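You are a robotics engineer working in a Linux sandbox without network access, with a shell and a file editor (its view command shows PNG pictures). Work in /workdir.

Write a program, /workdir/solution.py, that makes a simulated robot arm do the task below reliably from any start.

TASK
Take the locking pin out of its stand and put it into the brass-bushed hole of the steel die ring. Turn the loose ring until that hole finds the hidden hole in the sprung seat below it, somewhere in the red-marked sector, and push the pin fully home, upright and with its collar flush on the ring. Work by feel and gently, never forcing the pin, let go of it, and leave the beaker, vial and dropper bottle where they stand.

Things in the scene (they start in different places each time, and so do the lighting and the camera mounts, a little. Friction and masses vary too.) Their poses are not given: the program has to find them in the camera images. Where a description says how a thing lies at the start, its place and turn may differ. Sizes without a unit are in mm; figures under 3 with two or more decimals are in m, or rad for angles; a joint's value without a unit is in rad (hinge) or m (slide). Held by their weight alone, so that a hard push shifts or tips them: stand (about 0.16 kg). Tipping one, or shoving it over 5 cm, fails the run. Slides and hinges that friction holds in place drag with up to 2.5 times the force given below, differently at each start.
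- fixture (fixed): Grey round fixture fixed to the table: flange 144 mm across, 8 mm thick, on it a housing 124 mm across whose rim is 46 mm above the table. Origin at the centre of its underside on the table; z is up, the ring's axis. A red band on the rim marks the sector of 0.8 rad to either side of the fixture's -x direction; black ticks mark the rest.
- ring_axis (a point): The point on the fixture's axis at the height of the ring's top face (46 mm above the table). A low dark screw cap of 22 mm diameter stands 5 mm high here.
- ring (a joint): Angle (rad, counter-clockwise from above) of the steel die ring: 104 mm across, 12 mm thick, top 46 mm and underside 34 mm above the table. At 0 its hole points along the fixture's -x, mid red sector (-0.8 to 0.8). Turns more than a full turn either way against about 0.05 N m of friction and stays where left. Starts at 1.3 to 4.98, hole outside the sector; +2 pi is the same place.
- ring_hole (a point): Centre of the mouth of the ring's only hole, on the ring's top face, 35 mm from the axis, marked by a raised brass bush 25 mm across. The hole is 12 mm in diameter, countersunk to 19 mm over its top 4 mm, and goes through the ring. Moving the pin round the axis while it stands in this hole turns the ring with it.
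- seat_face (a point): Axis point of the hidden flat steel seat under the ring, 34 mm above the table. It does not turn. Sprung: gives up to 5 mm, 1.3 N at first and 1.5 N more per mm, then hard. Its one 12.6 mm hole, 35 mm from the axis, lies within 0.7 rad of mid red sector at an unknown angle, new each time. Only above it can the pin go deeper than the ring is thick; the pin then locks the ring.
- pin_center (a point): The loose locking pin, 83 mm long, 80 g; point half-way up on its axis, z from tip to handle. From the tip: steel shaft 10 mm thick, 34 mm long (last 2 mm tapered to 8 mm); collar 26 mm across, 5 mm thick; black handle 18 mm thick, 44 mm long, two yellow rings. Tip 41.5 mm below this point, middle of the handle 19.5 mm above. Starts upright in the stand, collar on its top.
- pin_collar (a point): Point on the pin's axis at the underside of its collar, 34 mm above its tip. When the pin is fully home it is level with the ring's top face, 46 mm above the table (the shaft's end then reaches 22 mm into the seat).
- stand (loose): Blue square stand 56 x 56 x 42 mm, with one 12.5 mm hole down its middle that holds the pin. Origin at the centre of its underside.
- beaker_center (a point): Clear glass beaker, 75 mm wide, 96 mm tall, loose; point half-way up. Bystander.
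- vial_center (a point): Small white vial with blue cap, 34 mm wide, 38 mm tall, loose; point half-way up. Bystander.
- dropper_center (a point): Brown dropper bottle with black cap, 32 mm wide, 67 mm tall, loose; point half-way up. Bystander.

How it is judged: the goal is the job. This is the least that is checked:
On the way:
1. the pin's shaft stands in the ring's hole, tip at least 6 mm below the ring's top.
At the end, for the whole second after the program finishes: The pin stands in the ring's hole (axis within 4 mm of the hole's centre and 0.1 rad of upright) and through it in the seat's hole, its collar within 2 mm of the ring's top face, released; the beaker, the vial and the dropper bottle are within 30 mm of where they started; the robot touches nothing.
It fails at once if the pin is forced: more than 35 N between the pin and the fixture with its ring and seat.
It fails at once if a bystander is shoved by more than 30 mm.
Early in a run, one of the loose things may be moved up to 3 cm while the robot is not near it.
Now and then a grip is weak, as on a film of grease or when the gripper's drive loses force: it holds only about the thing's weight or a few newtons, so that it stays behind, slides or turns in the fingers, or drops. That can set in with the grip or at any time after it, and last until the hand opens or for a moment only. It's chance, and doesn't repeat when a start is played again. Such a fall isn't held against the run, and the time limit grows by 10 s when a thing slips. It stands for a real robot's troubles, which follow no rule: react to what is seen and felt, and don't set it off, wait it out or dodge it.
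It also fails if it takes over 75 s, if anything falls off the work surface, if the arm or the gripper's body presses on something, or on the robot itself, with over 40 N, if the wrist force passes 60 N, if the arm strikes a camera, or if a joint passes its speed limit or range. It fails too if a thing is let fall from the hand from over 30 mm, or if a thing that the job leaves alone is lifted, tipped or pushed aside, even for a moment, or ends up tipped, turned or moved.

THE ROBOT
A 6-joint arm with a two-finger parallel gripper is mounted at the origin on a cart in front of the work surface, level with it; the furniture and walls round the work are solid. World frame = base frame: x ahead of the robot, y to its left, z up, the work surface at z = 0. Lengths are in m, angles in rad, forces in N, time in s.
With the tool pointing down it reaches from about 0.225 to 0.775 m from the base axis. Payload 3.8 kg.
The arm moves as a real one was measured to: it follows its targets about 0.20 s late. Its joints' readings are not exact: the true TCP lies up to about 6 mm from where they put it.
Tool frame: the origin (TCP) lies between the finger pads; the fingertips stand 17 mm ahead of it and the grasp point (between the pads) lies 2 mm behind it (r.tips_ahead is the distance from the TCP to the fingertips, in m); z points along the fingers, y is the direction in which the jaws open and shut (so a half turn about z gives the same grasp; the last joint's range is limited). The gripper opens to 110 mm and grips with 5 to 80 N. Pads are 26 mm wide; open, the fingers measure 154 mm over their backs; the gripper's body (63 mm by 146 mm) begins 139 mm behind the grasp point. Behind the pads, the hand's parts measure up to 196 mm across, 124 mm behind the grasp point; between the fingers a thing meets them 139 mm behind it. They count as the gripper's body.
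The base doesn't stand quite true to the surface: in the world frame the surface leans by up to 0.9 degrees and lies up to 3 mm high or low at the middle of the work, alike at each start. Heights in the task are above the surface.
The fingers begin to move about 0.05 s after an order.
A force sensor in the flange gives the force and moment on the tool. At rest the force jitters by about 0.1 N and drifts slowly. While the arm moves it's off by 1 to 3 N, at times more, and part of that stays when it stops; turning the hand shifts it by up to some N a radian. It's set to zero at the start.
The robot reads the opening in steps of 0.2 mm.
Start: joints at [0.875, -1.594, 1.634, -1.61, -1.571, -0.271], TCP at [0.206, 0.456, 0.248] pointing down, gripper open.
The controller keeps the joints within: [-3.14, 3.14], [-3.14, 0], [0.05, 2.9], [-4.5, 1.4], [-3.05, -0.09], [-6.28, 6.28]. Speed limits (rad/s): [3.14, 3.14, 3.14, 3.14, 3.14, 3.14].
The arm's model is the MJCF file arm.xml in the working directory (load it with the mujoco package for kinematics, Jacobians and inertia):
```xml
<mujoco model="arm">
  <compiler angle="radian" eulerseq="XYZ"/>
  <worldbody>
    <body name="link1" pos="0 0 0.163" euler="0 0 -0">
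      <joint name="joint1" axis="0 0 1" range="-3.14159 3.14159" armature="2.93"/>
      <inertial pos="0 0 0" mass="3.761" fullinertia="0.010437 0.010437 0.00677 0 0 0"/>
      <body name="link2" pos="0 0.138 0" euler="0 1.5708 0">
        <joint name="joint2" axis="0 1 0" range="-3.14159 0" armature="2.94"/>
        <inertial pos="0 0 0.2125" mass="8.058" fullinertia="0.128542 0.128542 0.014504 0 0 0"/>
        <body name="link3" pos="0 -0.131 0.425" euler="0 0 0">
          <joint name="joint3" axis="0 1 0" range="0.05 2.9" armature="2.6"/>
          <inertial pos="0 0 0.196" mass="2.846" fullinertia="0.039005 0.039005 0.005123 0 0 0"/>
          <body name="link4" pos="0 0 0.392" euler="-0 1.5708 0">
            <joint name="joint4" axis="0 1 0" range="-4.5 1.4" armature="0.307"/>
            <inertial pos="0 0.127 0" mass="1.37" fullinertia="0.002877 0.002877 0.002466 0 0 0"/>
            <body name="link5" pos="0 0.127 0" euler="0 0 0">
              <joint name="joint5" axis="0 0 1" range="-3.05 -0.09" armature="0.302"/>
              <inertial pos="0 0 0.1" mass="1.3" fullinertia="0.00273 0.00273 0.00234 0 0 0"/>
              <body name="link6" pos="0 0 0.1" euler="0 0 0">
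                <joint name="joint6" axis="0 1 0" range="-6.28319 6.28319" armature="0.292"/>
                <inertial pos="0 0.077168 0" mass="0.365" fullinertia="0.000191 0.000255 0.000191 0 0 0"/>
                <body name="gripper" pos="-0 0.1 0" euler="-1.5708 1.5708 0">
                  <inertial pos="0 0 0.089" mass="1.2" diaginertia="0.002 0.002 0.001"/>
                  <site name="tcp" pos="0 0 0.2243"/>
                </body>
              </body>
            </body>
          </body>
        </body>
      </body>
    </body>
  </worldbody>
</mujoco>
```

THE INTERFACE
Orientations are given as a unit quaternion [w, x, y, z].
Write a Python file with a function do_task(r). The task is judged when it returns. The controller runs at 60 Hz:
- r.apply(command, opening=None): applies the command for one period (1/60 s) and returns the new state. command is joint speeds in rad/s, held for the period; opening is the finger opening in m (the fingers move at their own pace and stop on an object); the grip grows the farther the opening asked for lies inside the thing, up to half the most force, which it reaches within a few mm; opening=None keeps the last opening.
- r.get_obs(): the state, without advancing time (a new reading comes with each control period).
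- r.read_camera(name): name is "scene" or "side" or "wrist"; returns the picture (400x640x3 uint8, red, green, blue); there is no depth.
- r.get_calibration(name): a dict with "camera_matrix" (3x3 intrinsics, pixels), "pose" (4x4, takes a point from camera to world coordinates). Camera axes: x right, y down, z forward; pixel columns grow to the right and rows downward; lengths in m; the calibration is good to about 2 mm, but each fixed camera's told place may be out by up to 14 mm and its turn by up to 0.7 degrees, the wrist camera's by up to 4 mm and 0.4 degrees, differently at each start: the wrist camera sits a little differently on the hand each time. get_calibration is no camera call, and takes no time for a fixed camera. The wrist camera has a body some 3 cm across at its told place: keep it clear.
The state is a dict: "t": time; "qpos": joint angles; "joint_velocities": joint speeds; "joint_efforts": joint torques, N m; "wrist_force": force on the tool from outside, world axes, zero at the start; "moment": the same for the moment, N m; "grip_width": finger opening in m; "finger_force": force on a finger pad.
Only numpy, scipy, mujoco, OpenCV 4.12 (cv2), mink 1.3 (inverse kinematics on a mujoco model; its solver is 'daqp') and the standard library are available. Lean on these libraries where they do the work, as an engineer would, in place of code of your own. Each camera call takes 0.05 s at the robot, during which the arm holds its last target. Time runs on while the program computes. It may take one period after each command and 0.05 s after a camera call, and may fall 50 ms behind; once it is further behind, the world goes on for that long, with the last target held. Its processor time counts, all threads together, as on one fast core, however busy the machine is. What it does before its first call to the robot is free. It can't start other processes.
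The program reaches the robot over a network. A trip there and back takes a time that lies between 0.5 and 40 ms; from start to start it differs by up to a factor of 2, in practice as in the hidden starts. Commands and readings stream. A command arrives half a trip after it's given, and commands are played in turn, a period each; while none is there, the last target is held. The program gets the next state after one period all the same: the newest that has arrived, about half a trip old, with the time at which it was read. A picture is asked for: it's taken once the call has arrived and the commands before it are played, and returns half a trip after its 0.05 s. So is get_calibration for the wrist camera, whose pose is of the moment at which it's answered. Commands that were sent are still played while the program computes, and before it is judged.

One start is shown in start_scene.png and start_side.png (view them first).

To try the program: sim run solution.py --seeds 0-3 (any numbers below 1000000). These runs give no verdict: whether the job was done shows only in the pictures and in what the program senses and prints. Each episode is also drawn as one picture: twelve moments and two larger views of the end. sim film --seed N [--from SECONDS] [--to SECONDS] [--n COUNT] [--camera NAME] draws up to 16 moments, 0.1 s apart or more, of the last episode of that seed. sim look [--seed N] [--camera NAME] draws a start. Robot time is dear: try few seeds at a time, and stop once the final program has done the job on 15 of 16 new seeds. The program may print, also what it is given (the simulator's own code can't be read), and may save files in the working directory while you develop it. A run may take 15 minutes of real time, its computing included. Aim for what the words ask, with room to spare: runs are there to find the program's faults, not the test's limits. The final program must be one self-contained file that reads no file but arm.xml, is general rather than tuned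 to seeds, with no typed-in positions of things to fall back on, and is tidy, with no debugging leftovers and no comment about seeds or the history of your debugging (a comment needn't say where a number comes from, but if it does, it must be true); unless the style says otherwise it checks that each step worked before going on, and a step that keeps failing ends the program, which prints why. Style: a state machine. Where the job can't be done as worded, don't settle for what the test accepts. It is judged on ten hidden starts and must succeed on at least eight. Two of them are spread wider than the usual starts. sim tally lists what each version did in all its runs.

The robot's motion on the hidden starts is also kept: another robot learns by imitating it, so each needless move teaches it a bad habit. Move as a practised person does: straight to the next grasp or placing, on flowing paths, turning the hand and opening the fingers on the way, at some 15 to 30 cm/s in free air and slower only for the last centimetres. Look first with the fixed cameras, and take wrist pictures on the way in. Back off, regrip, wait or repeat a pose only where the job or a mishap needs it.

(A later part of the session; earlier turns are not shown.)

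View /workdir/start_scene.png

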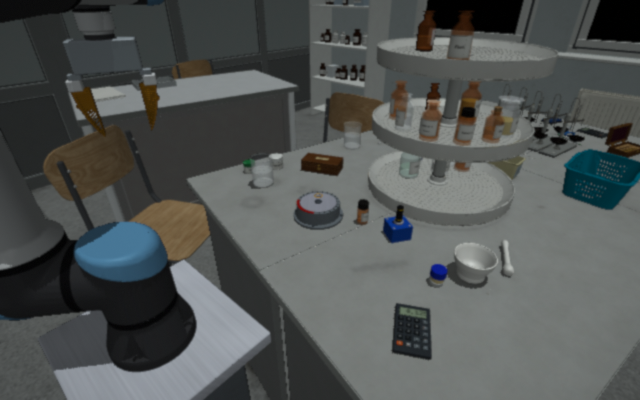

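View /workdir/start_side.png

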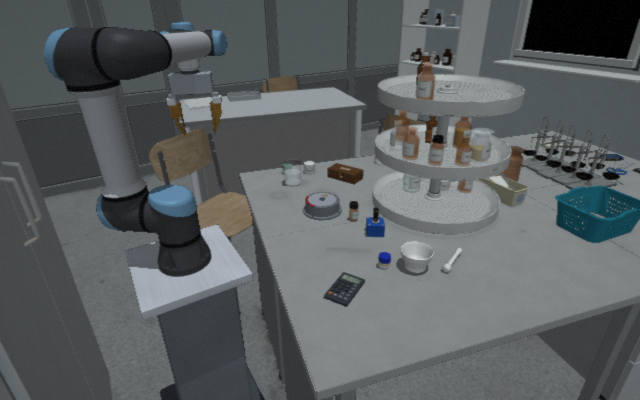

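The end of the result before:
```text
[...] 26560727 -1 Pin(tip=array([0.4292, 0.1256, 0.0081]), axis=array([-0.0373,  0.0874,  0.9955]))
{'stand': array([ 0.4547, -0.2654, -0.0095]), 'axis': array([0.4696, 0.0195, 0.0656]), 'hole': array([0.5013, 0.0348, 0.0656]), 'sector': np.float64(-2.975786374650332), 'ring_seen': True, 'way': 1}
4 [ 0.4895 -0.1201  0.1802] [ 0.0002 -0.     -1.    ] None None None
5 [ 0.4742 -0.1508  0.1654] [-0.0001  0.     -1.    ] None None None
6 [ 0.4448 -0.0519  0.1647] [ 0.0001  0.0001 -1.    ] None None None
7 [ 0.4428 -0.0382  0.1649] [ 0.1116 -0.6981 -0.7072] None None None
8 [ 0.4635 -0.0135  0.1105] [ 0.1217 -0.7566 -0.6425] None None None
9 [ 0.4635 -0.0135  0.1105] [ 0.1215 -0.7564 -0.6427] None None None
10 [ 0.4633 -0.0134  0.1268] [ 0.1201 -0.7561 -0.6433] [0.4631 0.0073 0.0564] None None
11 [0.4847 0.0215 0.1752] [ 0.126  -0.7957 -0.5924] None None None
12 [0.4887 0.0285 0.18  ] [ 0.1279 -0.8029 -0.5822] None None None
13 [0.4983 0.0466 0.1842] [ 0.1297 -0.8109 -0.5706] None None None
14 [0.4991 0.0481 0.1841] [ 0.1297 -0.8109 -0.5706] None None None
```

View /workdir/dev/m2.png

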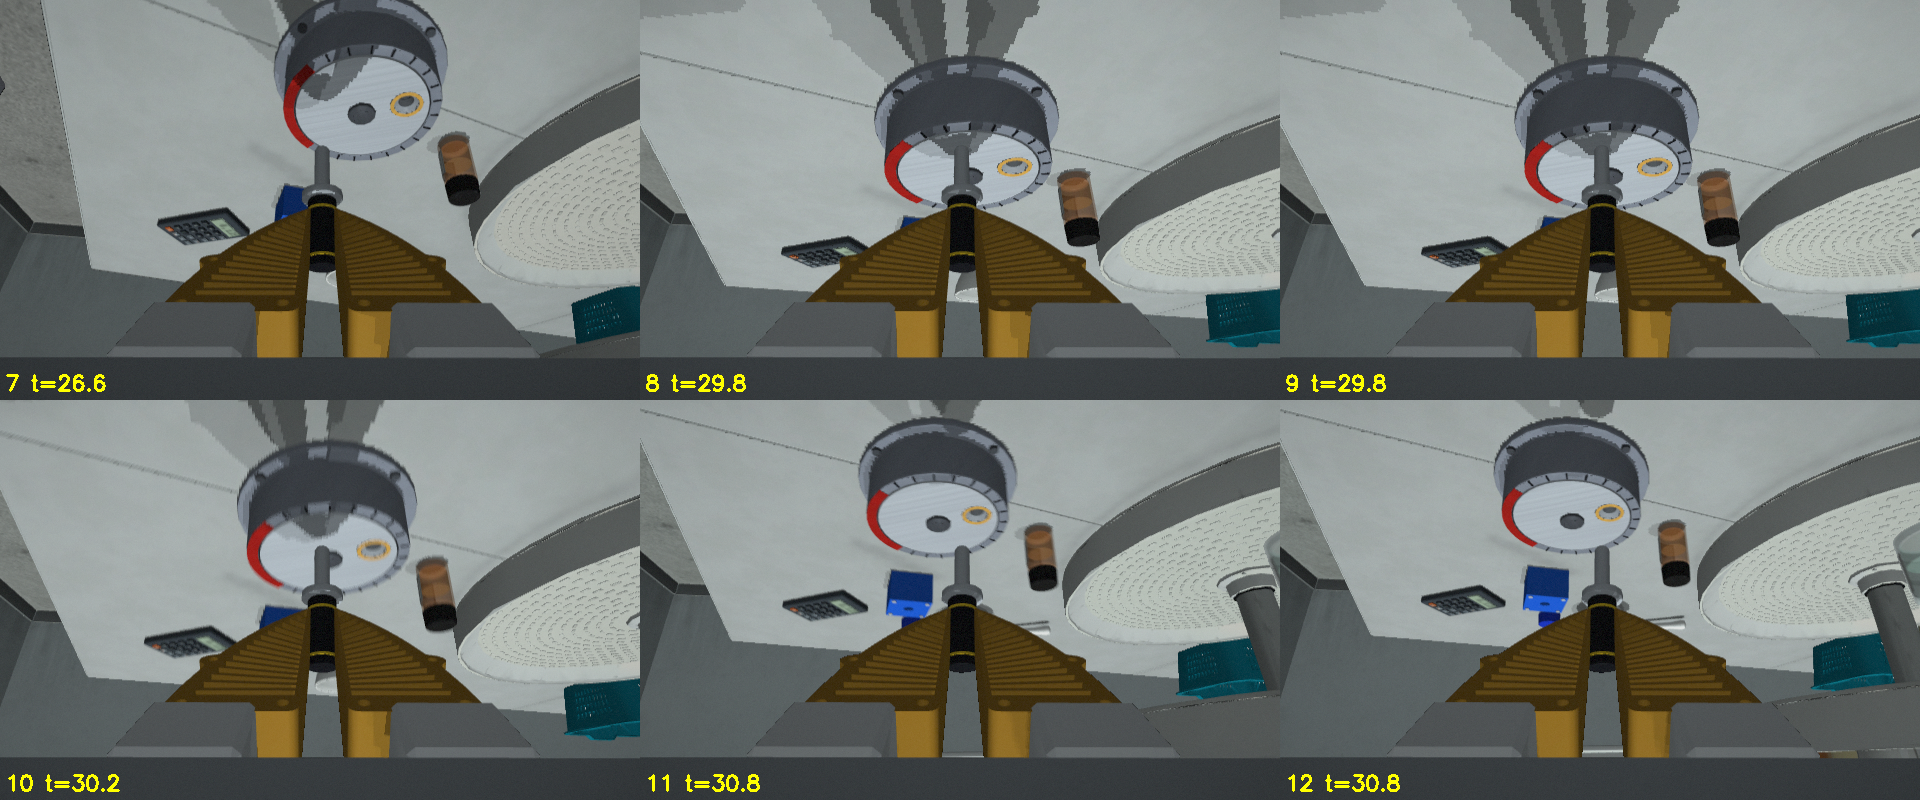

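```bash
cd /workdir && cat -n solution.py | sed -n 1,620p
```

```bash
cd /workdir && cat -n solution.py | sed -n 620,1200p
```

```text
     1	"""Put the locking pin into the die ring, turn the ring until the pin finds the seat's hole, and push it home.
     2	
     3	The usual order of the states is
     4	    survey, reach, descend, grasp, lift, carry, insert, search, push_home, let_go, inspect.
     5	Every mishap leads to `inspect`, which finds the pin again. A standing pin is gripped anew. A fallen one is
     6	laid on the ring, gripped there with the hand leaning, and stood up by half a turn of the wrist.
     7	"""
     8	from collections import Counter, deque, namedtuple
     9	
    10	import cv2
    11	import mink
    12	import mujoco
    13	import numpy as np
    14	from scipy.optimize import least_squares
    15	from scipy.spatial.transform import Rotation
    16	
    17	cv2.setNumThreads(1)
    18	
    19	DT = 1 / 60
    20	UP = np.array([0.0, 0.0, 1.0])
    21	STILL = np.zeros(3)
    22	
    23	# The things (m, rad, N). Places on the pin are measured from its tip.
    24	RING_TOP, RING_THICKNESS, HOLE_RADIUS, HOUSING_RADIUS = 0.046, 0.012, 0.035, 0.062
    25	GAP_RADIUS, BAND_RADIUS, BUSH_RADIUS, SECTOR = 0.0525, 0.058, 0.0112, 0.8
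    26	SEAT_PRELOAD, SEAT_STIFFNESS = 1.3, 1500.0
    27	STAND_HALF, STAND_HEIGHT = 0.028, 0.042
    28	SHAFT, HANDLE_FOOT, HANDLE_MIDDLE, PIN_LENGTH, HANDLE_RADIUS = 0.034, 0.039, 0.061, 0.083, 0.009
    29	YELLOW_RINGS = np.array([0.047, 0.078])
    30	# Slope of a fallen pin and height of its handle's middle: lying flat, tip propped up, handle propped up.
    31	FLAT, TIP_UP, HANDLE_UP = (-0.087, 0.011), (-0.65, 0.02), (0.65, 0.038)
    32	PAD_HALF = 0.013
    33	
    34	# The way the job is done.
    35	HAND_YAW = -0.2  # camera on the robot's side, the hand's narrow side to the back of the bench
    36	GRIP_HEIGHT = 0.064  # TCP above the pin's tip
    37	LOOK_HEIGHT, TRAVEL_HEIGHT, SEARCH_HEIGHT = 0.165, 0.18, 0.26
    38	CRUISE, TURN_SPEED, SCAN_SPEED, TOUCH_SPEED = 0.28, 0.04, 0.012, 0.009
    39	WIDE, LOOSE, OPEN, AJAR, EMPTY, SHUT = 0.11, 0.065, 0.045, 0.022, 0.008, 0.004  # finger openings
    40	TOUCH, PRESS, TOO_HARD, COLLISION = 3.0, 5.0, 15.0, 28.0
    41	FIRM_GRIP = 30.0
    42	MOST_VISITS = 7
    43	
    44	Pin = namedtuple("Pin", "tip axis")  # the axis points from tip to handle
    45	
    46	
    47	class Failure(Exception):
    48	    """The job cannot go on."""
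    49	
    50	
    51	class Dropped(Exception):
    52	    """The pin has left the fingers."""
    53	
    54	
    55	def heading(angle):
    56	    """Horizontal unit vector(s) at the given angle(s)."""
    57	    angle = np.asarray(angle, float)
    58	    return np.stack([np.cos(angle), np.sin(angle), np.zeros_like(angle)], -1)
    59	
    60	
    61	def bearing(vector):
    62	    return np.arctan2(vector[1], vector[0])
    63	
    64	
    65	def wrap(angle):
    66	    return (angle + np.pi) % (2 * np.pi) - np.pi
    67	
    68	
    69	def flat(vector):
    70	    return vector * [1, 1, 0]
    71	
    72	
    73	def unit(vector):
    74	    return vector / np.maximum(np.linalg.norm(vector, axis=-1, keepdims=True), 1e-9)
    75	
    76	
    77	def dead_band(value, width):
    78	    return value * max(0.0, 1 - width / max(np.linalg.norm(value), 1e-9))
    79	
    80	
    81	def turned(rotation_vector):
    82	    return Rotation.from_rotvec(rotation_vector).as_matrix()
    83	
    84	
    85	def swing_between(start, end):
    86	    """Rotation vector of the shortest turn from one direction to another."""
    87	    normal = np.cross(start, end)
    88	    return unit(normal) * np.arctan2(np.linalg.norm(normal), start @ end)
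    89	
    90	
    91	def hand_down(yaw):
    92	    """Orientation of the tool pointing down, with its x axis at the given yaw."""
    93	    return np.column_stack([heading(yaw), heading(yaw - np.pi / 2), -UP])
    94	
    95	
    96	def transform(pose, points):
    97	    return points @ pose[:3, :3].T + pose[:3, 3]
    98	
    99	
   100	def moved(pose, pin):
   101	    return Pin(transform(pose, pin.tip), pose[:3, :3] @ pin.axis)
   102	
   103	
   104	def along(pin, distance):
   105	    return pin.tip + distance * pin.axis
   106	
   107	
   108	# ---------------------------------------------------------------- vision
   109	
   110	class View:
   111	    """A picture with its calibration, the tool's pose if it is a wrist picture, and a mask of what is clear of the hand."""
   112	
   113	    def __init__(self, image, matrix, pose, tool=None):
   114	        self.red, self.green, self.blue = cv2.split(image.astype(np.float32) + 8)
   115	        self.matrix, self.pose = np.asarray(matrix), np.asarray(pose)
   116	        self.clear = np.ones(image.shape[:2], np.float32)
   117	        self.tool = tool
   118	
   119	    def project(self, points):
   120	        p = (points - self.pose[:3, 3]) @ self.pose[:3, :3] @ self.matrix.T
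   121	        return p[..., :2] / np.maximum(p[..., 2:], 1e-3)
   122	
   123	    def on_plane(self, pixels, height):
   124	        rays = np.c_[pixels, np.ones(len(pixels))] @ np.linalg.inv(self.matrix).T @ self.pose[:3, :3].T
   125	        eye = self.pose[:3, 3]
   126	        return eye + rays * (height - eye[2]) / rays[:, 2:]
   127	
   128	    def hide(self, points):
   129	        cv2.fillConvexPoly(self.clear, cv2.convexHull(self.project(points).astype(np.int32)), 0)
   130	
   131	    def at(self, channel, points):
   132	        """Values of a channel where a 2-D array of world points appears."""
   133	        return sample(channel, self.project(points))
   134	
   135	    def redness(self):
   136	        return np.clip(1 - 1.4 * np.maximum(self.green, self.blue) / self.red, 0, 1) * (self.green < 1.25 * self.blue)
   137	
   138	    def blueness(self):
   139	        return np.clip(1 - self.red / self.blue, 0, 1)
   140	
   141	    def yellowness(self):
   142	        return np.clip((np.minimum(self.red, self.green) - self.blue) / self.green, 0, 1)
   143	
   144	
   145	def sample(channel, pixels):
   146	    return cv2.remap(channel, pixels.astype(np.float32), None, cv2.INTER_LINEAR)
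   147	
   148	
   149	def grid(centre, half, step):
   150	    """Square horizontal grid of world points."""
   151	    ticks = np.arange(-round(half / step), round(half / step) + 1) * step
   152	    x, y = np.meshgrid(ticks, ticks)
   153	    return np.asarray(centre) + np.stack([x, y, np.zeros_like(x)], -1)
   154	
   155	
   156	def work_grid(height, step):
   157	    """Grid over the work surface ahead of the robot, and which of its points the arm reaches."""
   158	    points = grid([0.5, 0, height], 0.55, step)
   159	    points = points[:, abs(points[0, :, 0] - 0.5) < 0.28]
   160	    distance = np.linalg.norm(points[..., :2], axis=-1)
   161	    return points, (distance > 0.225) & (distance < 0.775)
   162	
   163	
   164	def peak(score, points):
   165	    index = np.unravel_index(score.argmax(), score.shape)
   166	    return points[index], score[index]
   167	
   168	
   169	def spot_stand(view, points, allowed, step):
   170	    """Rough centre of the largest blue thing among the grid's points, or None."""
   171	    blue = (view.blue > 1.7 * view.red) & (view.blue > 1.35 * view.green)
   172	    blue = view.at(blue.astype(np.float32), points) * allowed
   173	    centre, score = peak(cv2.GaussianBlur(blue, (0, 0), STAND_HALF / step), points)
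   174	    return centre if score > 0.25 else None
   175	
   176	
   177	def spot_fixture(view):
   178	    """Rough axis point and hole of the ring from a fixed camera, or None."""
   179	    step = 0.003
   180	    points, allowed = work_grid(RING_TOP, step)
   181	    red = view.at(view.redness(), points)
   182	    offsets = grid(np.zeros(3), 0.075, step)
   183	    radius = np.linalg.norm(offsets, axis=-1)
   184	    disc = radius < 0.075
   185	    grey = np.log(view.at(view.green, points) + 1)
   186	    cap = cv2.GaussianBlur(grey, (0, 0), 0.016 / step) - cv2.GaussianBlur(grey, (0, 0), 0.006 / step)
   187	    near, _ = peak(cv2.GaussianBlur(red * allowed, (0, 0), 0.02 / step), points)
   188	    window = np.ix_(abs(points[:, 0, 1] - near[1]) < 0.14, abs(points[0, :, 0] - near[0]) < 0.14)
   189	    band = np.zeros_like(red[window])
   190	    for middle in heading(np.arange(24) * np.pi / 12):
   191	        arc = (abs(radius - BAND_RADIUS) < 0.005) & (offsets @ middle > radius * np.cos(SECTOR))
   192	        band = np.maximum(band, cv2.filter2D(red[window], -1, arc / arc.sum() - disc / disc.sum()))
   193	    axis, _ = peak(band * (0.1 + np.clip(cap[window], 0, 0.3)), points[window])
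   194	    if band.max() < 0.06:
   195	        return None
   196	    face = grid(axis, 0.06, step)
   197	    brass = cv2.GaussianBlur(view.at((view.red - view.blue) / view.red * (view.green > view.blue), face)
   198	                             - 4 * view.at(view.redness(), face), (0, 0), 0.007 / step)
   199	    hole, _ = peak(brass - (abs(np.linalg.norm(face - axis, axis=-1) - HOLE_RADIUS) > 0.008), face)
   200	    return axis, hole
   201	
   202	
   203	def fit_ring(view, guess):
   204	    """Axis point of the ring's top face, from the dark gap between ring and housing, or None."""
   205	    light = np.log(np.maximum(view.red, view.green))
   206	    points = grid(guess, 0.11, 0.001)
   207	    lines = cv2.morphologyEx(view.at(light, points), cv2.MORPH_BLACKHAT, np.ones((5, 5)))
   208	    lines = np.minimum(lines, 0.25) * view.at(view.clear, points)
   209	    radius = np.linalg.norm(grid(np.zeros(3), 0.06, 0.001), axis=-1)
   210	    circle = np.exp(-((radius - GAP_RADIUS) / 0.0015) ** 2).astype(np.float32)
   211	    axis, _ = peak(cv2.matchTemplate(lines, circle - circle.mean(), cv2.TM_CCORR), points[60:-60, 60:-60])
   212	    spokes = heading(np.arange(120) * np.pi / 60)[:, None]
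   213	    for reach in (0.004, 0.002):
   214	        points = axis + spokes * (GAP_RADIUS + np.arange(-reach, reach, 0.0001))[:, None]
   215	        sides = np.minimum(view.at(light, points + 0.0015 * spokes), view.at(light, points - 0.0015 * spokes))
   216	        depth = sides - view.at(light, points)
   217	        seen = (depth.max(1) > 0.1) & (view.at(view.clear, points).min(1) > 0.99)
   218	        if seen.sum() < 45:
   219	            return None
   220	        pixels = view.project(points[np.arange(len(points)), depth.argmax(1)][seen])
   221	        fit = least_squares(lambda c: np.linalg.norm(view.on_plane(pixels, c[2]) - c, axis=1) - GAP_RADIUS,
   222	                            axis, loss="cauchy", f_scale=0.0003, x_scale=0.001, xtol=1e-5, gtol=None)
   223	        axis = fit.x
   224	    return axis if (abs(fit.fun) < 0.0006).sum() >= 45 and abs(axis[2] - RING_TOP) < 0.02 else None
   225	
   226	
   227	def fit_sector(view, axis):
   228	    """Bearing of the middle of the red band, or None unless at least one of its ends is in view."""
   229	    angles = np.arange(360) * np.pi / 180
   230	    points = axis + heading(angles)[:, None] * (BAND_RADIUS + np.array([-0.002, 0, 0.002]))[:, None]
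   231	    seen = view.at(view.clear, points).min(1) > 0.99
   232	    red = (view.at(view.redness(), points) > 0.15).mean(1) > 0.5
   233	    errors = (((np.cos(angles[:, None] - angles) > np.cos(SECTOR)) != red) & seen).sum(1)
   234	    best = errors <= errors.min() + 1
   235	    if (red & seen).sum() < 30 or errors.min() > 8 or best.sum() > 10:
   236	        return None
   237	    return bearing(heading(angles[best]).sum(0))
   238	
   239	
   240	def fit_hole(view, axis):
   241	    """Centre of the brass bush, or None unless at least half of it is seen."""
   242	    brass = np.minimum(view.yellowness(), 0.3) * view.clear
   243	    rim = BUSH_RADIUS * heading(np.arange(36) * np.pi / 18)
   244	
   245	    def best(centres):
   246	        points = centres[:, None]
   247	        score = view.at(brass, points + rim).mean(1) - view.at(brass, points + 0.6 * rim).mean(1)
   248	        return peak(score, centres)
   249	
   250	    radii = HOLE_RADIUS + np.array([-0.003, 0, 0.003])[:, None, None]
   251	    hole, _ = best((axis + radii * heading(np.arange(180) * np.pi / 90)).reshape(-1, 3))
   252	    hole, score = best(grid(hole, 0.002, 0.0002).reshape(-1, 3))
   253	    return hole if score > 0.13 else None
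   254	
   255	
   256	def fit_outline(view, channel, model, guess, reaches, contrast):
   257	    """Fit a convex body, darker in the channel than what is behind it, to the edges in the picture.
   258	
   259	    model(parameters) gives the body's corner points; reaches are the search distances in pixels of
   260	    the successive rounds. Returns the parameters and the share of the outline that matched.
   261	    """
   262	    parameters = np.array(guess, float)
   263	    for reach in reaches:
   264	        corners = view.project(model(parameters))
   265	        first = cv2.convexHull(corners.astype(np.float32), returnPoints=False).ravel()
   266	        second = np.roll(first, -1)
   267	        sides = corners[second] - corners[first]
   268	        lengths = np.linalg.norm(sides, axis=1)
   269	        ends = np.cumsum(lengths)
   270	        spots = (np.arange(100) + 0.5) * ends[-1] / 100
   271	        side = np.searchsorted(ends, spots)
   272	        back = ((ends[side] - spots) / lengths[side])[:, None]
   273	        normals = (sides / lengths[:, None])[side] @ np.array([[0, -1], [1, 0]])
   274	
   275	        def outline(p):
   276	            pixels = view.project(model(p))
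   277	            return back * pixels[first[side]] + (1 - back) * pixels[second[side]]
   278	
   279	        offsets = np.arange(-reach, reach + 0.1, 0.2)
   280	        pixels = outline(parameters)[:, None] + normals[:, None] * offsets[:, None]
   281	        step = sample(channel, pixels + normals[:, None]) - sample(channel, pixels - normals[:, None])
   282	        seen = (step.max(1) > contrast) & (sample(view.clear, pixels).min(1) > 0.99)
   283	        if seen.sum() < 15:
   284	            return parameters, 0.0
   285	        weights = np.clip(step - 0.7 * step.max(1, keepdims=True), 0, None) + 1e-9
   286	        weights *= abs(offsets - offsets[step.argmax(1), None]) < 1.5
   287	        edges = (pixels * weights[..., None]).sum(1) / weights.sum(1, keepdims=True)
   288	        fit = least_squares(lambda p: ((outline(p) - edges) * normals).sum(1)[seen], parameters,
   289	                            loss="cauchy", f_scale=reach / 4, x_scale="jac", ftol=1e-3, max_nfev=12)
   290	        parameters = fit.x
   291	    return parameters, (abs(fit.fun) < 1).sum() / 100
   292	
   293	
   294	def stand_corners(p):
   295	    """Corners of the stand with the centre of its underside at p[:3], turned by p[3]."""
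   296	    square = p[:3] + STAND_HALF * np.sqrt(2) * heading(p[3] + np.pi / 4 + np.arange(4) * np.pi / 2)
   297	    return np.vstack([square, square + STAND_HEIGHT * UP])
   298	
   299	
   300	def cylinder(pin, start, end, radius):
   301	    """Points on both end circles of a cylinder round the pin's axis."""
   302	    circle = radius * heading(np.arange(24) * np.pi / 12) @ turned(swing_between(UP, pin.axis)).T
< truncated lines 303-359 >
...is, (len(slides), 1))))
   360	
   361	
   362	def find_standing_pin(view, tips):
   363	    """The pin, standing upright or leaning with its tip near one of the given points, or None."""
   364	    leans = grid(UP, 0.35, 0.05).reshape(-1, 3)
   365	    leans = leans[np.linalg.norm(leans - UP, axis=1) < 0.36]
   366	    pins = Pin(np.repeat(tips, len(leans), 0), unit(np.tile(leans, (len(tips), 1))))
   367	    contrast = handle_contrast(view, pins)
   368	    best = None, 0.6
   369	    for height in np.unique(tips[:, 2]):
   370	        index = np.where(pins.tip[:, 2] == height, contrast, -1).argmax()
   371	        if contrast[index] < 0.35:
   372	            continue
   373	        guess = np.r_[pins.tip[index], pins.axis[index, :2]]
   374	        pin, share = fit_handle(view, lambda p: Pin(p[:3], unit(np.r_[p[3:], 1])), guess, (5, 3, 2))
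   375	        rings = rings_along(view, pin, np.linspace(-0.012, 0.012, 25))
   376	        ringed = rings.max() > 0.17 and rings.min() < 0.3 * rings.max() and abs(rings.argmax() - 12) < 10
   377	        if ringed and share > best[1] and np.linalg.norm(tips - pin.tip, axis=1).min() < 0.009:
   378	            best = pin, share
   379	    return best[0]
   380	
   381	
   382	def lying_pin(middle, angle, slope):
   383	    """Pin(s) lying with the middle of the handle at the given point(s) and the handle's end towards the angle(s)."""
   384	    axis = unit(heading(angle) + slope * UP)
   385	    return Pin(middle - HANDLE_MIDDLE * axis, axis)
   386	
   387	
   388	def steel_contrast(view, pin):
   389	    """How clearly the lying pin's shaft and collar stand out, in brightness or in tint."""
   390	    across = unit(np.cross(UP, pin.axis))
   391	
   392	    def colours(places, offsets):
   393	        points = along(pin, np.array(places)[:, None, None]) + np.array(offsets)[:, None] * across
   394	        red, green, blue = (np.log(view.at(channel, points) + 1) for channel in (view.red, view.green, view.blue))
   395	        return np.stack([green, 5 * ((red + blue) / 2 - green)], -1)
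   396	
   397	    def step(first, second):
   398	        return np.minimum(np.linalg.norm(first - second, axis=-1), 0.3)
   399	
   400	    shaft = np.arange(0.005, 0.03, 0.002)
   401	    collar = colours([SHAFT - 0.005, SHAFT + 0.0025, SHAFT + 0.01], [-0.0115, -0.0105, 0.0105, 0.0115])
   402	    return (step(colours(shaft, [-0.003, 0.003]), colours(shaft, [-0.0075, 0.0075])).min(1).mean()
   403	            + step(collar[::2], collar[1]).min(0).mean())
   404	
   405	
   406	def fit_lying_pin(view, pixel, floor):
   407	    """The fallen pin whose handle appears near the pixel, or None, and a score of how well it fits."""
   408	    middles = grid(view.on_plane([pixel], floor + FLAT[1])[0], 0.03, 0.003).reshape(-1, 3)
   409	    angles = np.tile(np.arange(18) * np.pi / 18, len(middles))
   410	    middles = np.repeat(middles, 18, 0)
   411	    index = handle_contrast(view, lying_pin(middles, angles, FLAT[0])).argmax()
   412	    slides = np.linspace(-0.007, 0.007, 29)
   413	    best = None, 0.0
   414	    for (slope, height), bonus in ((FLAT, 0.5), (TIP_UP, 0.0), (HANDLE_UP, 0.0)):
   415	        middle = view.on_plane([view.project(middles[index])], floor + height)[0]
   416	        for angle in (angles[index], angles[index] + np.pi):
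   417	            pin, share = fit_handle(view, lambda p: lying_pin(np.r_[p[:2], middle[2]], p[2], slope), [*middle[:2], angle])
   418	            rings = rings_along(view, pin, slides)
   419	            pin = Pin(along(pin, slides[rings.argmax()]), pin.axis)
   420	            score = bonus + share + 0.3 * rings.max() + 4 * steel_contrast(view, pin)
   421	            if share > 0.5 and rings.max() > 0.2 and np.median(rings) < 0.25 * rings.max() and score > best[1]:
   422	                best = pin, score
   423	    return best
   424	
   425	
   426	def find_lying_pin(view, floor_at):
   427	    """The fallen pin, on a surface of height floor_at(point), or None. Thin yellow lines on black give it away."""
   428	    brightness = np.maximum(view.red, view.blue)
   429	    dark = cv2.erode(brightness, np.ones((7, 7))) < 0.45 * np.percentile(brightness[::8, ::8], 75)
   430	    lines = cv2.morphologyEx(view.yellowness(), cv2.MORPH_TOPHAT, np.ones((5, 5)))
   431	    yellow = (lines > 0.25) & (view.green > 0.75 * view.red) & dark
   432	    density = cv2.blur(cv2.blur(yellow * view.clear, (41, 41)), (21, 21))
   433	    fits = [(None, 0.0)]
   434	    for _ in range(4):
   435	        _, amount, _, pixel = cv2.minMaxLoc(density)
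   436	        if amount < 0.006:
   437	            break
   438	        fits.append(fit_lying_pin(view, pixel, floor_at(view.on_plane([pixel], RING_TOP / 2)[0])))
   439	        cv2.circle(density, pixel, 45, 0, -1)
   440	    return max(fits, key=lambda fit: fit[1])[0]
   441	
   442	
   443	def fit_held_pin(view, pin, most_tilt):
   444	    """How far the pin has slid out of the fingers and turned in them, and where it is now; None if it isn't seen.
   445	
   446	    Between the fingers, only the handle's two ends and its rings show, one above the other in the picture.
   447	    """
   448	    slides = np.arange(-0.016, 0.036, 0.0008)
   449	    slides, tilts = (a.reshape(-1, 1) for a in np.meshgrid(slides, np.arange(-most_tilt, most_tilt + 0.005, 0.01)))
   450	    jaws = view.tool[:3, 1]
   451	    held_at = (view.tool[:3, 3] - pin.tip) @ pin.axis
   452	    axes = np.cos(tilts) * pin.axis + np.sin(tilts) * np.cross(jaws, pin.axis)
   453	    pins = Pin(along(pin, held_at) - (held_at + slides) * axes, axes)
   454	    rims = view.project(np.stack([along(pins, place) + side * HANDLE_RADIUS * np.cross(jaws, axes)
   455	                                  for place in (HANDLE_FOOT, PIN_LENGTH) for side in (-1, 1)], 1))
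   456	    ends = np.take_along_axis(rims, np.argsort(rims[..., 1:], axis=1), 1)[:, [0, -1]]
   457	    outward, light = np.array([[0, -1.5], [0, 1.5]]), np.log(view.blue)
   458	    steps = np.clip(sample(light, ends + outward) - sample(light, ends - outward), -0.3, 0.6)
   459	    score = steps.mean(1) + ring_yellowness(view, pins) - 3 * abs(slides[:, 0])
   460	    if score.max() < 0.45:
   461	        return None
   462	    best = score > score.max() - 0.04
   463	    return slides[best].mean(), tilts[best].mean(), Pin(pins.tip[best].mean(0), unit(axes[best].mean(0)))
   464	
   465	
   466	def fit_mount(image, matrix, mount, width, tips_ahead):
   467	    """The wrist camera's mount, shifted so that the fingertips' corners appear where the picture has them."""
   468	    view = View(image, matrix, mount)
   469	    corners = np.array([[-PAD_HALF, side * (width / 2 + 0.0005), tips_ahead] for side in (-1, 1)])
   470	    finger = (view.red - view.blue) / view.red
   471	    seen = []
   472	    for corner, inward in zip(view.project(corners), (-1, 1)):
   473	        pixels = corner + grid(np.zeros(3), 16, 0.25)[..., :2]
   474	        inside = pixels[sample(finger, pixels) > 0.35]
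   475	        if len(inside) < 200:
   476	            return mount
   477	        seen.append(inside[np.argmax(inside @ [inward, -1.5])])
   478	    shift = least_squares(lambda s: (view.project(corners - s) - seen).ravel(), np.zeros(3), x_scale=0.001).x
   479	    if np.linalg.norm(shift) > 0.009:
   480	        return mount
   481	    shifted = mount.copy()
   482	    shifted[:3, 3] += shift
   483	    return shifted
   484	
   485	
   486	# ---------------------------------------------------------------- motion
   487	
   488	class Stroke:
   489	    """A smooth shift, swing (world axes) and twist (about the fingers) of the hand. Overlapping strokes add up."""
   490	
   491	    def __init__(self, shift, swing, twist, duration):
   492	        self.shift, self.swing, self.twist = shift, swing, twist
   493	        time = np.arange(0.5 * DT, duration, DT)
   494	        ramp = min(0.7, duration / 2)
   495	        speed = np.sin(np.pi / 2 * np.minimum(np.minimum(time, duration - time) / ramp, 1)) ** 2
   496	        self.shares = deque(speed / speed.sum())
   497	
   498	    def applied(self, share, position, rotation):
   499	        return position + share * self.shift, turned(share * self.swing) @ rotation @ turned(share * self.twist * UP)
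   500	
   501	
   502	class Arm:
   503	    """Cartesian control of the tool, its force readings and its cameras."""
   504	
   505	    def __init__(self, r):
   506	        model = mujoco.MjModel.from_xml_path("arm.xml")
   507	        self.r = r
   508	        self.commanded, self.measured = mink.Configuration(model), mink.Configuration(model)
   509	        self.task = mink.FrameTask("tcp", "site", position_cost=1.0, orientation_cost=0.3)
   510	        self.limits = [mink.ConfigurationLimit(model),
   511	                       mink.VelocityLimit(model, {model.joint(i).name: 2.4 for i in range(model.njnt)})]
   512	        self.strokes, self.opening = [], None
   513	        self.forces, self.bias = deque(maxlen=15), np.zeros(3)
   514	        self.update(r.get_obs())
   515	        self.commanded.update(np.array(self.obs["qpos"]))
   516	        self.target, self.rotation = self.position.copy(), self.pose[:3, :3].copy()
   517	        calibration = r.get_calibration("wrist")
   518	        self.matrix = calibration["camera_matrix"]
   519	        self.mount = np.linalg.inv(self.pose) @ calibration["pose"]
   520	
   521	    def tool_pose(self, joints):
   522	        self.measured.update(np.array(joints))
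   523	        return self.measured.get_transform_frame_to_world("tcp", "site").as_matrix()
   524	
   525	    def update(self, obs):
   526	        self.obs, self.time, self.width = obs, obs["t"], obs["grip_width"]
   527	        self.pose = self.tool_pose(obs["qpos"])
   528	        self.position = self.pose[:3, 3]
   529	        self.forces.append(np.array(obs["wrist_force"]))
   530	        self.force = np.mean(list(self.forces)[-3:], axis=0) - self.bias
   531	
   532	    def tare(self):
   533	        self.bias = np.mean(self.forces, axis=0)
   534	        self.force = np.zeros(3)
   535	
   536	    def grips_firmly(self):
   537	        return self.obs["finger_force"] > FIRM_GRIP
   538	
   539	    def points_down(self):
   540	        return self.rotation[2, 2] < -0.85
   541	
   542	    def goal(self):
   543	        """Position and orientation at which the strokes under way will end."""
   544	        pose = self.target, self.rotation
   545	        for stroke in self.strokes:
   546	            pose = stroke.applied(sum(stroke.shares), *pose)
   547	        return pose
   548	
   549	    def remaining(self):
   550	        return np.linalg.norm(self.goal()[0] - self.position)
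   551	
   552	    def arrived(self, tolerance=0.002):
   553	        return not self.strokes and self.remaining() < tolerance
   554	
   555	    def shift(self, shift, duration=0.3, swing=STILL, twist=0.0):
   556	        """Add a stroke that takes the given time, or longer if its size needs it."""
   557	        distance, angle = np.linalg.norm(shift), max(2 * np.linalg.norm(swing), abs(twist))
   558	        duration = max(duration, distance / CRUISE + min(0.7, 4 * distance), angle / 1.8 + min(0.7, 2 * angle))
   559	        self.strokes.append(Stroke(shift, swing, twist, duration))
   560	
   561	    def head_for(self, position, duration=0.5, rotation=None):
   562	        """Add a stroke, so that the path ends at the given pose. The last joint turns the way its range allows."""
   563	        end, end_rotation = self.goal()
   564	        swing, twist = STILL, 0.0
   565	        if rotation is not None:
   566	            swing = swing_between(end_rotation[:, 2], rotation[:, 2])
   567	            twist = bearing((turned(swing) @ end_rotation).T @ rotation[:, 0])
   568	            last_joint = self.commanded.q[5] + twist + bearing(position) - bearing(self.target)
   569	            if abs(last_joint) > 5.8:
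   570	                twist -= 2 * np.pi * np.sign(last_joint)
   571	        self.shift(position - end, duration, swing, twist)
   572	
   573	    def halt(self):
   574	        """Stop where the hand is now, which is behind its target."""
   575	        self.strokes = []
   576	        self.shift(self.position - self.target, 0.05)
   577	
   578	    def step(self, velocity=STILL):
   579	        """Play one period of the strokes, plus the given velocity."""
   580	        self.target = self.target + velocity * DT
   581	        for stroke in self.strokes:
   582	            self.target, self.rotation = stroke.applied(stroke.shares.popleft(), self.target, self.rotation)
   583	        self.strokes = [stroke for stroke in self.strokes if stroke.shares]
   584	        self.task.set_target(mink.SE3.from_rotation_and_translation(mink.SO3.from_matrix(self.rotation), self.target))
   585	        speeds = mink.solve_ik(self.commanded, [self.task], DT, "daqp", damping=1e-6, limits=self.limits)
   586	        self.commanded.integrate_inplace(speeds, DT)
   587	        self.update(self.r.apply(speeds, self.opening))
   588	
   589	    def fixed_view(self, name):
   590	        calibration = self.r.get_calibration(name)
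   591	        return View(self.r.read_camera(name), calibration["camera_matrix"], calibration["pose"])
   592	
   593	    def calibrate_wrist_camera(self):
   594	        self.mount = fit_mount(self.r.read_camera("wrist"), self.matrix, self.mount, self.width, self.r.tips_ahead)
   595	
   596	    def wrist_view(self):
   597	        """A wrist picture, posed for the moment at which it was taken, with the hand masked."""
   598	        before = self.r.get_obs()
   599	        image = self.r.read_camera("wrist")
   600	        self.update(self.r.get_obs())
   601	        share = np.clip(1 - 0.054 / max(self.time - before["t"], DT), 0, 1)
   602	        tool = self.tool_pose((1 - share) * np.array(before["qpos"]) + share * np.array(self.obs["qpos"]))
   603	        view = View(image, self.matrix, tool @ self.mount, tool)
   604	        view.clear[335:] = 0  # the gripper's body
   605	        inner = min(before["grip_width"], self.width) / 2 - 0.001
   606	        outer = max(before["grip_width"], self.width) / 2
   607	        profile = (inner, 0.018), (outer + 0.004, 0.018), (outer + 0.026, -0.03), (outer + 0.05, -0.125), (inner, -0.125)
   608	        for side in (-1, 1):
   609	            view.hide(transform(tool, np.array([[x, side * y, z] for x in (-0.0145, 0.0145) for y, z in profile])))
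   610	        return view
   611	
   612	
   613	# ---------------------------------------------------------------- the job
   614	
   615	class Job:
   616	    """The state machine. Each state does its step, checks it and returns the next state."""
   617	
   618	    def __init__(self, r):
   619	        self.arm = Arm(r)
   620	        self.stand = None  # centre of the stand's underside
```

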